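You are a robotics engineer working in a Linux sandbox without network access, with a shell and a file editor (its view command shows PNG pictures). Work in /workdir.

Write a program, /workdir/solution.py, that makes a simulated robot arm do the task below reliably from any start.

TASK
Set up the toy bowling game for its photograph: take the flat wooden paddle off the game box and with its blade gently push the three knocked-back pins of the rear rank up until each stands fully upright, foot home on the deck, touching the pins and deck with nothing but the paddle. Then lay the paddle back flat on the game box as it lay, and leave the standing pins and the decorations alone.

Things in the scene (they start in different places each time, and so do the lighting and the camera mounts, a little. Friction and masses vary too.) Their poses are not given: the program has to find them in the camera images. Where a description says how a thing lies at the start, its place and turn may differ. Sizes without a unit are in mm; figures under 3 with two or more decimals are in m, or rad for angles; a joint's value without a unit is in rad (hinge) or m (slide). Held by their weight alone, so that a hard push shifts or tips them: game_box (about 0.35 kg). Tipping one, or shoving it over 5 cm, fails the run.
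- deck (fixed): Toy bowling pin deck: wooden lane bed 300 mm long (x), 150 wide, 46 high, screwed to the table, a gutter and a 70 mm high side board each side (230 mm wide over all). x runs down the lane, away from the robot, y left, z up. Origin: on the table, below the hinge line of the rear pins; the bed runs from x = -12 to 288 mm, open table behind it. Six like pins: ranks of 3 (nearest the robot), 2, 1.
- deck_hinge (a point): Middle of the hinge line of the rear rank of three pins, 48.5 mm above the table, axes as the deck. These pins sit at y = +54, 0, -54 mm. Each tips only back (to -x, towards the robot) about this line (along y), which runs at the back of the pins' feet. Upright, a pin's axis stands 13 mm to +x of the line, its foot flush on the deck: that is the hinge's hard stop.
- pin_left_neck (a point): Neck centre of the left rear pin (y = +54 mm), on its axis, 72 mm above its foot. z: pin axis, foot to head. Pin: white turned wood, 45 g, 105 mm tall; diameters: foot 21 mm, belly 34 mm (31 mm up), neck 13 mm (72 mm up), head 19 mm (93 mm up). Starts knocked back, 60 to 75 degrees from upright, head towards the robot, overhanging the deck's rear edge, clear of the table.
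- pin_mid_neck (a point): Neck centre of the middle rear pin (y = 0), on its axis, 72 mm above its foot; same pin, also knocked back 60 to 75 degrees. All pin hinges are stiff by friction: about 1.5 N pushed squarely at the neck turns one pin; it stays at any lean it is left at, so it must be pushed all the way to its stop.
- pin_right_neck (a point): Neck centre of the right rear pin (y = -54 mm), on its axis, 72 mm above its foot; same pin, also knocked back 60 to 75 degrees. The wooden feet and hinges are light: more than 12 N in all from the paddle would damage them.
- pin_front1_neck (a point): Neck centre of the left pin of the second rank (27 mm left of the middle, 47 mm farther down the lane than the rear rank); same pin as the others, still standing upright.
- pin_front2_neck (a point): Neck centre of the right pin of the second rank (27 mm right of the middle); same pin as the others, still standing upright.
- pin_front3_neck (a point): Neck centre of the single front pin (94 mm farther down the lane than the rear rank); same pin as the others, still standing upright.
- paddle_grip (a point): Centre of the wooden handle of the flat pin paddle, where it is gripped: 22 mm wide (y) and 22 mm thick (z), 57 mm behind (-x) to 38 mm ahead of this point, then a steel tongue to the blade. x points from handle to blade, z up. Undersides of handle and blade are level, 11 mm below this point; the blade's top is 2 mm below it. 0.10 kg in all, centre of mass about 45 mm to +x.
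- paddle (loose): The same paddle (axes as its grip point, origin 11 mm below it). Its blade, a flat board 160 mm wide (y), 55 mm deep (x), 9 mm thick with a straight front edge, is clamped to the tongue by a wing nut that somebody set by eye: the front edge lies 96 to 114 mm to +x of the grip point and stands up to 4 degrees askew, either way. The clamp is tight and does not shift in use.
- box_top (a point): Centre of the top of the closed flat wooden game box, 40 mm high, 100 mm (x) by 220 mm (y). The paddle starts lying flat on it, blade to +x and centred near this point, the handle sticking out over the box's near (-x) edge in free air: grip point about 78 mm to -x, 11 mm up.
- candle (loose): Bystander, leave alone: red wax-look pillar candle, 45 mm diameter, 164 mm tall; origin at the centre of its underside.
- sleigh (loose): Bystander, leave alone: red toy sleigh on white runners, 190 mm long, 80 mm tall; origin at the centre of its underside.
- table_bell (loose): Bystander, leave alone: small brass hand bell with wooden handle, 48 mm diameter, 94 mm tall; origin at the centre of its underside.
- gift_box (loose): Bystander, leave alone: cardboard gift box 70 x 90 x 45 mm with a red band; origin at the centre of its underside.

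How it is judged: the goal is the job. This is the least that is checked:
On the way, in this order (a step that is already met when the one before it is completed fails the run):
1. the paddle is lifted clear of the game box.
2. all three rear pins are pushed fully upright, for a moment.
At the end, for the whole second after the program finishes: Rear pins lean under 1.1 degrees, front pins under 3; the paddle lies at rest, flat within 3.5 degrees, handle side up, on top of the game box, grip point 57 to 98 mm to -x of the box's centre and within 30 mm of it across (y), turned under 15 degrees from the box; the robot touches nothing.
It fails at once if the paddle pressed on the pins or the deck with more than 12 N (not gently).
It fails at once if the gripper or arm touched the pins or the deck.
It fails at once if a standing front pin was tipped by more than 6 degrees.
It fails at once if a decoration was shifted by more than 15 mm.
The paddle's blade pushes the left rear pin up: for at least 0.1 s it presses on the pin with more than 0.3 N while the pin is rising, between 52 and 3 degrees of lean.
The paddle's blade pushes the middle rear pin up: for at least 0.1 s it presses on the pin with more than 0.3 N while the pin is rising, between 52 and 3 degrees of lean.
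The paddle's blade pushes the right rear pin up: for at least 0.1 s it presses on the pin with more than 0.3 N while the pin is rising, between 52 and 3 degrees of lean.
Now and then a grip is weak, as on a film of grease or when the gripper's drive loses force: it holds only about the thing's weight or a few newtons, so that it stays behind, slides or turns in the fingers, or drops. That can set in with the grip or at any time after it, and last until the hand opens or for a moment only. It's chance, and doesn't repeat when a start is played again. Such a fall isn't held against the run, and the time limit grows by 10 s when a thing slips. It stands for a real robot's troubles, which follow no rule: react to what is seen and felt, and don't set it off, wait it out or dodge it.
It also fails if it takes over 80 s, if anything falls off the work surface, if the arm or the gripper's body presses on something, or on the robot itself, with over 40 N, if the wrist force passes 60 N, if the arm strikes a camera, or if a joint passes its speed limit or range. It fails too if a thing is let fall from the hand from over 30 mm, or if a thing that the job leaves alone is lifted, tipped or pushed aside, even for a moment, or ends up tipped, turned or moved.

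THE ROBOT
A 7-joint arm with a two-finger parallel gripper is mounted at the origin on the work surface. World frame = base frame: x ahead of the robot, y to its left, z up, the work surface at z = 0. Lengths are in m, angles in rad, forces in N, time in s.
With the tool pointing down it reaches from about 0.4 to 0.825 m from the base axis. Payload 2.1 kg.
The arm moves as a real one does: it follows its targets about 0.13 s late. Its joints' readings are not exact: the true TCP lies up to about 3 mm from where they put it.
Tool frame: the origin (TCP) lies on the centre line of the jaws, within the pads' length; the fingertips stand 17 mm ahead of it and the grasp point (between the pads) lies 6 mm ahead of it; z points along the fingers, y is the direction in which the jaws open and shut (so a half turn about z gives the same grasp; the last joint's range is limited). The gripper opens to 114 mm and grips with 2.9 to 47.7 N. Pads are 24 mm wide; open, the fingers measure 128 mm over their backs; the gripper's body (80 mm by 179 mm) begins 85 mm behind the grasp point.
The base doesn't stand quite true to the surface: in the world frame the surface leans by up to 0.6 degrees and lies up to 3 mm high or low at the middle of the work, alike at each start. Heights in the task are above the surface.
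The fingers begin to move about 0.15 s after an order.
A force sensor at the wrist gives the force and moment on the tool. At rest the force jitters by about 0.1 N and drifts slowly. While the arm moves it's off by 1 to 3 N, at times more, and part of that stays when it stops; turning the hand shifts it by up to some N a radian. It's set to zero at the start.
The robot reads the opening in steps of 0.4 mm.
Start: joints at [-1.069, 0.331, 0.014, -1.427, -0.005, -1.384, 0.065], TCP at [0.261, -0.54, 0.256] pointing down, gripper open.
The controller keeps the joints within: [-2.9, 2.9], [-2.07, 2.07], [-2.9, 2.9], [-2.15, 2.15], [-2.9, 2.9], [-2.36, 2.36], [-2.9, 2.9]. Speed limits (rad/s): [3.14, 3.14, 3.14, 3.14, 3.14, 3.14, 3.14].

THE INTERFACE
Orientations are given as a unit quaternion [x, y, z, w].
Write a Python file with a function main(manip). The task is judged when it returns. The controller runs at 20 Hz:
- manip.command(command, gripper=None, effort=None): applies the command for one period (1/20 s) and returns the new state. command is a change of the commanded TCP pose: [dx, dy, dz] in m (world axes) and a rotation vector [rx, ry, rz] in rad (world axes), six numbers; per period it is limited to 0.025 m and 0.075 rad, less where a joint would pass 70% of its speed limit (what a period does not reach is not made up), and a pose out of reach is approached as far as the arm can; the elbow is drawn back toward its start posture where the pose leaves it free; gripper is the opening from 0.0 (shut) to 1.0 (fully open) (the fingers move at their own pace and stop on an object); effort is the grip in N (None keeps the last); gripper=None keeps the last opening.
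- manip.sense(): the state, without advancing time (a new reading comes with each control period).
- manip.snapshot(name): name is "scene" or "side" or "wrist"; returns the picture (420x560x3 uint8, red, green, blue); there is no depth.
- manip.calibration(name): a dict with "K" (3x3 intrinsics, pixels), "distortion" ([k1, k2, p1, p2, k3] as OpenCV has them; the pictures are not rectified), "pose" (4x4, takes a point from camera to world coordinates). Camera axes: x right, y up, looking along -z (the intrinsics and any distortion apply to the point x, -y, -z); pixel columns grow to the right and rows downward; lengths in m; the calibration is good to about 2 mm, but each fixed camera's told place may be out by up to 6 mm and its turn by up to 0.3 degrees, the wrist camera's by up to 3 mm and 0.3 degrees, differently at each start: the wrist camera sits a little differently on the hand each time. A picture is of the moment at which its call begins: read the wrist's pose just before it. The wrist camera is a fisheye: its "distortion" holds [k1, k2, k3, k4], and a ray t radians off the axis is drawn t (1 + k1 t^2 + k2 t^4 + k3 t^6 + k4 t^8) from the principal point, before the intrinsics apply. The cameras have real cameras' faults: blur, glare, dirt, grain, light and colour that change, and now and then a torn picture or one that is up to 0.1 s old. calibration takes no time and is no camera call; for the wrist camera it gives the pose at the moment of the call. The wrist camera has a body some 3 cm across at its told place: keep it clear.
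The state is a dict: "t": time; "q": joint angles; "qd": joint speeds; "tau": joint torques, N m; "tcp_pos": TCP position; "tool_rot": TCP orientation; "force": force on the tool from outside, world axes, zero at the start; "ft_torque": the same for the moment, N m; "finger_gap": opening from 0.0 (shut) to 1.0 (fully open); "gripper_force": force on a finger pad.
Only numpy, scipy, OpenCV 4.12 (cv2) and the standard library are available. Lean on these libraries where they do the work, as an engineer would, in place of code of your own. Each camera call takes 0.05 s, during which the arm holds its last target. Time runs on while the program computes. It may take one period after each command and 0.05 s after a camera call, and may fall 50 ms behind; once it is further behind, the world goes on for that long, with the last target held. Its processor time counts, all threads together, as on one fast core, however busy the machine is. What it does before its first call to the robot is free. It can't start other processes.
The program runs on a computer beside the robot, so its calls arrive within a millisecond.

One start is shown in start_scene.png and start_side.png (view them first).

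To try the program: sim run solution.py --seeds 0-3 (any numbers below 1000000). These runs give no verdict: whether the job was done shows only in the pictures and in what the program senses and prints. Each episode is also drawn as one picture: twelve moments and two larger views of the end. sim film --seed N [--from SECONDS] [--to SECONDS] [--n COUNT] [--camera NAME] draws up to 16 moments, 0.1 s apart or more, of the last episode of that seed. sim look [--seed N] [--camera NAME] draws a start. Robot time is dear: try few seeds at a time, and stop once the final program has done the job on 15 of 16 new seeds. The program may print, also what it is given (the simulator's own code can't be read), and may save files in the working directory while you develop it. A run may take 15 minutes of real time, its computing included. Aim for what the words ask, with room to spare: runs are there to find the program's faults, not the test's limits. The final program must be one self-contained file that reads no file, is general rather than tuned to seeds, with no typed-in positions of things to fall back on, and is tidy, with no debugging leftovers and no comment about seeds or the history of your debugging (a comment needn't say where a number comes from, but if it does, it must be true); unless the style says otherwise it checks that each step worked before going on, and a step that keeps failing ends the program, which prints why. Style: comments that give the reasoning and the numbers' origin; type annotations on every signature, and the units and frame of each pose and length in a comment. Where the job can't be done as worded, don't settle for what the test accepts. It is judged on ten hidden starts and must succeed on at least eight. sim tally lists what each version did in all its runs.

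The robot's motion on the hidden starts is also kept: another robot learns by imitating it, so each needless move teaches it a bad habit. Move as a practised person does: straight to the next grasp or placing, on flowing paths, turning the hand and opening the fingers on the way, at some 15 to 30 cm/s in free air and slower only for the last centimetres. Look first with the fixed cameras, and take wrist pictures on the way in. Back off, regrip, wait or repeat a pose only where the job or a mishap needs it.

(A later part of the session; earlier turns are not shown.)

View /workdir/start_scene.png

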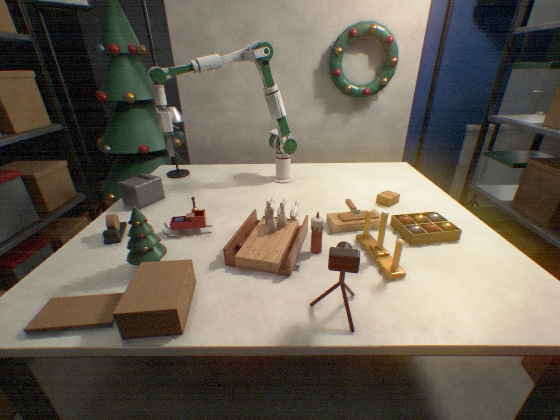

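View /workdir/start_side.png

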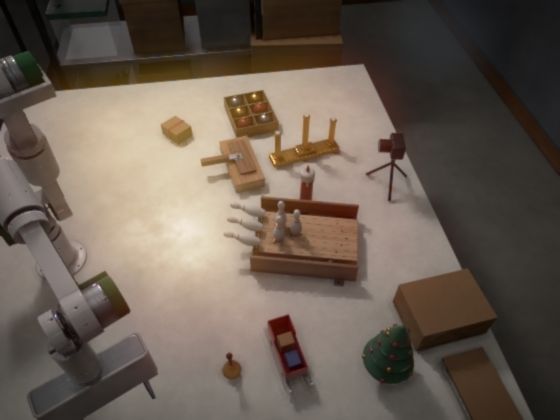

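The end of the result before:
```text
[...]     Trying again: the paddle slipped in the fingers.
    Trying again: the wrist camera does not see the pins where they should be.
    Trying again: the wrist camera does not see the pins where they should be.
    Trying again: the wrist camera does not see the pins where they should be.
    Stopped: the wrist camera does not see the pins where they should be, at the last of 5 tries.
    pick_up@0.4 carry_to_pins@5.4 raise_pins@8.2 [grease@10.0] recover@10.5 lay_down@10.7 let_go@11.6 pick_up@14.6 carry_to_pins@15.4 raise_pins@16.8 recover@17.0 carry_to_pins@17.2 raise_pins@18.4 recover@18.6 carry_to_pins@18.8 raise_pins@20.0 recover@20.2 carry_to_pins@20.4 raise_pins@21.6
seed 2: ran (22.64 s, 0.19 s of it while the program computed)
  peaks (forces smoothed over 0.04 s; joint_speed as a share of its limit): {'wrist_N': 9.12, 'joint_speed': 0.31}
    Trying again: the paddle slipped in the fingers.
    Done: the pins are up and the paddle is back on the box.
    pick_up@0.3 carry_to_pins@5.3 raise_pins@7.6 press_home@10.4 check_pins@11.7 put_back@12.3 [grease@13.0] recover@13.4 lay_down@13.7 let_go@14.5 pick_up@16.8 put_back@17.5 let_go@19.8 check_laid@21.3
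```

```bash
cd /workdir; python3 dev/show.py 0 | cut -c1-150 | sed -n '12,45p'; cp pics/a.png pics/b.png; python3 dev/show.py 29 | cut -c1-150 | tail -n +12
```

View /workdir/pics/a.png

```text
5.92 carry_to paddle in hand [ 0.6 -0.8 -0.1 -0.1 -0.1  0.6] [100.1   3. ] edge W [630.1 248.5  73.4  14.6  -0.4   0.3] 0.87
6.92 carry_to paddle in hand [ 0.7 -0.6 -0.5 -0.4  1.5  0.3] [100.    3.4] edge W [566.5  28.   75.6  -2.5   1.6  -0.2] 0.90
7.92 raise_pi paddle in hand [ 0.6 -0.7 -0.8 -0.2  1.3  0.3] [100.    3.3] edge W [ 594.2 -101.1   63.1  -11.8   -0.2    0. ] 0.88
7.92 raise_pi deck_shape [ 682.3 -115.7   -0.8  -10.8    0.1   -0.2] [70.6 61.9 65.7] 0.30
7.92 raise_pi deck_shape [ 685.  -113.2   -5.2  -10.5    0.1    0.3] [70.4 60.8 70.7] 0.63
8.82 raise_pi paddle in hand [ 0.8 -0.7 -1.3 -0.3 12.   0.3] [99.4  3.4] edge W [ 615.  -100.1   70.3  -10.4   10.7    0.6] 0.80
8.88 raise_pi paddle in hand [ 0.8 -0.6 -1.6 -0.3 13.5  0.4] [99.3  3.4] edge W [ 615.8 -100.3   69.4  -10.4   12.2    0.8] 0.81
9.12 recover box_shape [612.4 261.2  -2.7  17.6  -0.1   0.1] [] 1.00
9.12 recover paddle in hand [ 0.8 -0.5 -1.9 -0.5 15.9  0.3] [99.3  3.6] edge W [ 616.5 -100.6   68.1  -10.5   14.5    0.9] 0.82
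12.12 let_go paddle in hand [ 0.8  7.9 -1.3 -0.5 -0.5  0.9] [100.    3.4] edge W [539.9 -78.8   5.2 -10.1  -0.1   0.3] 0.87
12.47 pick_up paddle in hand [ 5.3 -2.6 -3.4  0.6 -1.5  0.4] [100.1   2.8] edge W [540.  -78.8   4.6 -10.1  -0.3   0.5] 0.91
12.93 pick_up paddle in hand [ 0.3 -0.4 -7.4 -0.9 -0.8  0.5] [100.    3.4] edge W [540.5 -77.4   5.2  -9.9  -0.3   0.5] 0.88
13.38 carry_to paddle in hand [ 0.2 -0.6 -7.6 -0.7 -0.8  0.5] [100.1   3.2] edge W [538.9 -81.6  30.3 -10.5  -0.    0.3] 0.88
13.93 carry_to paddle in hand [ 0.2 -0.6 -7.8 -0.7 -0.7  0.5] [100.1   3.3] edge W [545.7 -85.1  75.8 -10.4  -0.   -0. ] 0.88
14.53 raise_pi paddle in hand [ 0.2 -0.6 -7.9 -0.7 -0.8  0.5] [100.2   3.2] edge W [600.6 -97.7  58.3 -10.6  -0.2   0. ] 0.82
14.53 raise_pi deck_shape [ 685.  -113.    -5.4  -10.7    0.2    0.5] [71.9 61.  68.7] 0.69
14.53 raise_pi deck_shape [ 685.  -112.9   -5.4  -10.7    0.2    0.5] [72.1 61.  68.6] 0.69
15.43 raise_pi paddle in hand [ 0.1 -0.7 -8.  -0.6 -0.4  0.5] [100.2   3.2] edge W [ 615.8 -100.3   87.2  -10.8    0.7    0. ] 0.81
15.43 raise_pi deck_shape [ 684.5 -112.7   -5.4  -10.5    0.2    0.5] [59.6 59.9 58.3] 0.88
16.07 raise_pi paddle in hand [-0.  -0.7 -8.1 -0.6 -0.2  0.5] [100.3   3.1] edge W [ 637.2 -104.4  112.2  -10.7    0.1    0. ] 0.83
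16.07 raise_pi deck_shape [ 684.1 -112.7   -5.7  -10.4    0.3    0.5] [36.9 37.7 36.9] 0.89
16.68 raise_pi paddle in hand [ 0.  -0.7 -8.1 -0.6 -0.4  0.5] [100.3   3.1] edge W [ 657.7 -107.9  127.8  -10.5   -0.3    0. ] 0.84
16.68 raise_pi deck_shape [ 683.8 -112.8   -5.4  -10.4    0.4    0.6] [20.1 20.6 21.2] 0.85
19.12 check_pi paddle in hand [ 0.1 -0.7 -8.1 -0.6 -0.9  0.5] [100.3   3.1] edge W [ 672.9 -110.5  137.2  -10.3   -0.5   -0. ] 0.80
19.12 check_pi deck_shape [ 682.6 -112.7   -4.5  -10.3    0.8    0.6] [0.3 0.3 0.7] 0.87
20.32 put_back paddle in hand [ 0.1 -0.6 -8.1 -0.7 -0.9  0.6] [100.3   3.2] edge W [638.8  71.8 120.3   2.6  -0.3   0.3] 0.88
21.32 put_back paddle in hand [ 0.1 -0.6 -7.9 -0.6 -1.1  0.5] [100.2   3.1] edge W [635.  257.8  79.2  15.6  -0.4   0.5] 0.90
23.27 check_la box_shape [614.5 256.4   1.1  17.8   0.1   0.2] [] 0.88
23.27 check_la paddle in hand [  4.1   0.  -69.1  -0.2  -1.4   0.2] [99.6  2.9] edge W [642.  270.6  46.8  16.5  -0.3   0.1] 0.94
5.86 carry_to paddle in hand [ 0.1 -0.6  0.8  0.4  1.   0.3] [100.3   2.5] edge W [630.6 229.2  73.   10.3   0.9   0.3] 0.69
7.01 carry_to paddle in hand [ 0.2 -0.3  0.7  0.2  0.9  0.3] [100.1   2.7] edge W [419.2  65.6  81.   -0.7  15.4   0.1] 0.80
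8.16 raise_pi paddle in hand [ 0.2 -0.4  0.5  0.3  0.5  0.1] [100.2   2.7] edge W [461.6 -72.6  63.7  -8.7  10.   -0.1] 0.71
8.16 raise_pi deck_shape [549.4 -84.9  -2.4  -8.   -0.1  -0.1] [70.9 73.3 67. ] 0.52
8.16 raise_pi deck_shape [556.  -85.6   4.3 -10.5   0.   -0. ] [67.5 69.1 69.1] 0.26
9.06 raise_pi paddle in hand [-0.1 -0.5  0.3  0.4  0.9  0.2] [100.3   2.5] edge W [479.5 -76.   91.1  -8.4   5.4   0.1] 0.75
9.06 raise_pi deck_shape [550.  -84.4  -3.6  -7.7  -0.2   0.3] [56.6 59.3 56.8] 0.75
9.71 raise_pi paddle in hand [-0.4 -0.4  0.2  0.2  0.7  0.2] [100.5   2.6] edge W [501.5 -79.1 112.4  -8.    0.2  -0. ] 0.76
9.71 raise_pi deck_shape [549.2 -84.5  -3.9  -7.5  -0.1   0.4] [37.1 37.8 37.3] 0.85
10.31 raise_pi paddle in hand [ 0.4  1.4  0.2 -1.6 -2.1  0.3] [101.5   3.5] edge W [525.3 -80.7 135.4  -8.2  -3.1  -0.1] 0.28
10.31 raise_pi paddle in hand [ 2.7 -0.6 -2.5  0.5 45.3  0.2] [98.5  2.9] edge W [495.6 -74.7  59.   -5.9  44.3   2.7] 0.72
10.31 raise_pi paddle in hand [ 1.5 -0.5 -4.8  0.6 43.6  0.3] [98.   2.6] edge W [496.1 -74.7  59.   -6.1  42.7   2.4] 0.78
10.41 raise_pi paddle in hand [ 0.2 -0.5 -5.2  1.1 44.6  0.3] [97.6  2.3] edge W [496.6 -75.   59.3  -6.2  43.6   2.2] 0.84
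10.66 recover box_shape [639.4 250.4  -4.8   7.2  -0.    0.1] [] 0.92
10.66 recover paddle in hand [ 2.6 -0.9 -4.5  1.2 45.1  0.3] [97.1  2. ] edge W [497.7 -76.5  59.7  -6.6  44.4   1.9] 0.79
14.56 let_go paddle in hand [  1.7   7.   -3.    1.6 -19.7   0.5] [99.8  2.4] edge W [437.3 -63.9   6.2  -8.3   0.    0.3] 0.76
14.91 pick_up paddle in hand [  4.   -4.6  -5.5   0.7 -19.9  -0.3] [100.4   2.4] edge W [437.1 -63.9   5.   -8.2   0.1   0.2] 0.70
15.36 pick_up paddle in hand [  2.6  -0.4  -9.2  -0.  -19.9   0.1] [101.    2.5] edge W [437.5 -63.1   5.9  -8.1  -0.    0.2] 0.72
15.81 carry_to paddle in hand [  2.7  -0.3  -9.4  -0.1 -20.1   0.2] [101.1   2.7] edge W [437.4 -64.4  31.8  -8.   -0.3   0.1] 0.68
16.31 carry_to paddle in hand [  2.6  -0.3  -9.6  -0.4 -20.3   0.5] [101.1   2.8] edge W [444.3 -69.4  98.9  -7.8  -0.3   0.2] 0.79
16.81 raise_pi paddle in hand [  2.5  -0.1  -9.6  -0.5 -20.4   0.3] [101.1   2.9] edge W [488.6 -76.6 106.2  -7.5  -0.2  -0.3] 0.76
16.81 raise_pi deck_shape [550.9 -84.1  -3.3  -7.8  -0.    0.7] [30.7 31.3 34.4] 0.37
16.81 raise_pi deck_shape [554.3 -84.7  -3.1  -6.2  -0.5   0.3] [32.8 34.3 37.1] 0.38
16.86 raise_pi paddle in hand [  3.1  -0.2  -9.9  -0.5 -20.7   0.4] [100.7   3. ] edge W [490.9 -76.9 106.1  -7.4  -0.5  -0.2] 0.69
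16.86 raise_pi deck_shape [550.5 -84.1  -3.5  -7.4   0.    0.6] [29.3 30.5 35.4] 0.37
16.86 raise_pi deck_shape [564.6 -85.9  -3.4  -9.5   0.    0.3] [38.3 38.1 37.2] 0.27
16.91 raise_pi paddle in hand [  2.8  -0.2  -9.9  -0.5 -20.5   0.5] [100.9   3.1] edge W [492.2 -77.  105.8  -7.3  -0.3  -0.1] 0.72
16.91 raise_pi deck_shape [549.9 -84.   -3.5  -7.7   0.1   0.6] [28.7 29.7 35.4] 0.47
16.91 raise_pi deck_shape [563.5 -85.7  -3.7  -9.9  -0.2   0.4] [37.1 37.5 35.4] 0.23
17.16 recover box_shape [651.8 208.4  -0.2   0.9   0.    0. ] [] 0.00
17.16 recover paddle in hand [  2.9   0.   -9.9  -0.6 -20.6   0.5] [100.9   3. ] edge W [493.3 -77.2 105.8  -7.5  -0.3  -0.1] 0.70
17.36 carry_to paddle in hand [  3.1  -0.1 -10.1  -0.5 -20.8   0.4] [100.7   3. ] edge W [493.4 -77.1 105.7  -7.4  -0.5  -0.2] 0.75
17.86 carry_to paddle in hand [  3.   -0.1 -10.3  -0.6 -20.9   0.5] [100.9   3.1] edge W [448.2 -71.2 106.   -7.5  -0.2  -0. ] 0.76
18.41 raise_pi paddle in hand [  2.4  -0.1 -10.1  -0.5 -20.3   0.5] [101.4   2.9] edge W [488.6 -76.6 105.   -7.6   0.5  -0. ] 0.76
18.41 raise_pi deck_shape [551.1 -84.1  -3.2  -7.6  -0.2   0.7] [33.5 31.5 30.2] 0.40
18.41 raise_pi deck_shape [555.8 -84.8  -2.9  -5.2  -0.2   0.3] [32.6 36.7 40. ] 0.35
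18.46 raise_pi paddle in hand [  2.7  -0.1 -10.2  -0.6 -20.9   0.5] [101.1   3. ] edge W [491.  -76.9 105.7  -7.6  -0.    0. ] 0.73
18.46 raise_pi deck_shape [550.2 -84.   -3.7  -7.6   0.1   0.7] [29.  30.1 34.7] 0.36
18.46 raise_pi deck_shape [552.  -84.4  -3.5  -7.   -0.2   0.5] [30.7 32.  31.5] 0.40
18.51 raise_pi paddle in hand [  2.5  -0.1 -10.4  -0.5 -20.8   0.4] [101.4   3.1] edge W [492.4 -77.  105.4  -7.5   0.1  -0.1] 0.80
18.51 raise_pi deck_shape [550.4 -84.   -3.5  -7.6   0.    0.6] [29.7 30.  34.7] 0.43
18.51 raise_pi deck_shape [550.4 -84.   -3.5  -7.7   0.1   0.7] [30.  30.5 31.6] 0.39
18.76 recover box_shape [639.8 212.4  -0.2   6.9   0.    0. ] [] 0.00
18.76 recover paddle in hand [  2.4   0.  -10.2  -0.7 -20.6   0.5] [101.4   3.1] edge W [493.4 -77.1 105.3  -7.6   0.3  -0. ] 0.78
18.96 carry_to paddle in hand [  2.9  -0.1 -10.4  -0.6 -21.    0.4] [101.   3.] edge W [493.5 -77.2 105.7  -7.6  -0.2  -0.1] 0.82
19.46 carry_to paddle in hand [  3.1   0.1 -10.8  -0.7 -21.4   0.5] [101.    3.1] edge W [448.2 -71.1 106.1  -7.6  -0.4  -0. ] 0.78
20.01 raise_pi paddle in hand [  2.8   0.3 -11.2  -0.8 -21.5   0.4] [101.4   3.2] edge W [488.6 -76.4 105.4  -7.5  -0.1  -0.2] 0.74
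20.01 raise_pi deck_shape [550.7 -84.1  -3.4  -7.6  -0.    0.6] [29.  30.5 33.2] 0.32
20.01 raise_pi deck_shape [553.6 -84.5  -3.4  -6.2  -0.1   0.4] [31.3 33.9 36. ] 0.34
20.06 raise_pi paddle in hand [  3.2   0.3 -11.7  -0.9 -21.9   0.3] [101.    3.4] edge W [490.9 -76.7 105.6  -7.4  -0.5  -0.3] 0.76
20.06 raise_pi deck_shape [551.1 -84.1  -3.4  -7.6  -0.2   0.7] [29.4 29.9 37.3] 0.35
20.06 raise_pi deck_shape [556.2 -84.4  -3.4  -4.6  -0.    0.3] [34.3 40.5 36.1] 0.31
20.11 raise_pi paddle in hand [  2.6   0.3 -11.9  -0.9 -21.7   0.5] [101.7   3.4] edge W [492.2 -77.  105.2  -7.4  -0.3  -0.1] 0.76
20.11 raise_pi deck_shape [550.  -83.9  -3.2  -7.7  -0.1   0.7] [29.  30.8 35.6] 0.39
20.11 raise_pi deck_shape [553.3 -84.3  -3.2  -6.1  -0.2   0.5] [31.7 34.8 34.9] 0.39
20.36 recover box_shape [647.8 208.4  -0.2   0.9   0.    0. ] [] 0.00
20.36 recover paddle in hand [  3.    0.2 -12.2  -0.8 -22.2   0.5] [101.5   3.2] edge W [493.3 -77.1 105.7  -7.5  -0.8  -0.1] 0.76
20.56 carry_to paddle in hand [  3.4   0.4 -12.4  -0.9 -22.5   0.5] [101.2   3.4] edge W [493.4 -77.  105.8  -7.4  -1.1  -0.1] 0.80
21.06 carry_to paddle in hand [  4.    0.7 -12.7  -1.2 -23.    0.5] [100.7   3.7] edge W [448.4 -71.1 106.4  -7.4  -0.8  -0.2] 0.78
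21.61 raise_pi paddle in hand [  3.    0.5 -13.   -1.2 -22.7   0.7] [101.6   3.6] edge W [488.5 -76.8 105.2  -7.6   0.2   0.1] 0.80
21.61 raise_pi deck_shape [551.1 -84.1  -3.7  -7.7  -0.1   0.6] [29.4 30.7 33.1] 0.35
21.61 raise_pi deck_shape [550.9 -84.1  -3.7  -7.6  -0.1   0.7] [38.8 30.7 31. ] 0.32
21.66 raise_pi paddle in hand [  3.    0.4 -13.2  -1.  -22.8   0.4] [101.7   3.6] edge W [490.9 -77.  105.1  -7.5   0.1  -0.1] 0.84
21.66 raise_pi deck_shape [551.1 -84.2  -3.3  -7.5  -0.2   0.6] [29.2 30.7 35.6] 0.37
21.66 raise_pi deck_shape [551.1 -84.2  -3.2  -7.5  -0.2   0.6] [29.3 30.3 31.3] 0.36
21.71 raise_pi paddle in hand [  3.1   0.6 -13.5  -1.2 -23.1   0.5] [101.7   3.7] edge W [492.2 -77.2 105.2  -7.5  -0.1  -0. ] 0.79
21.71 raise_pi deck_shape [550.7 -84.3  -3.2  -7.7  -0.3   0.5] [29.3 31.  33. ] 0.35
21.71 raise_pi deck_shape [553.8 -84.6  -3.2  -5.8  -0.1   0.3] [31.8 35.6 33.6] 0.37
```

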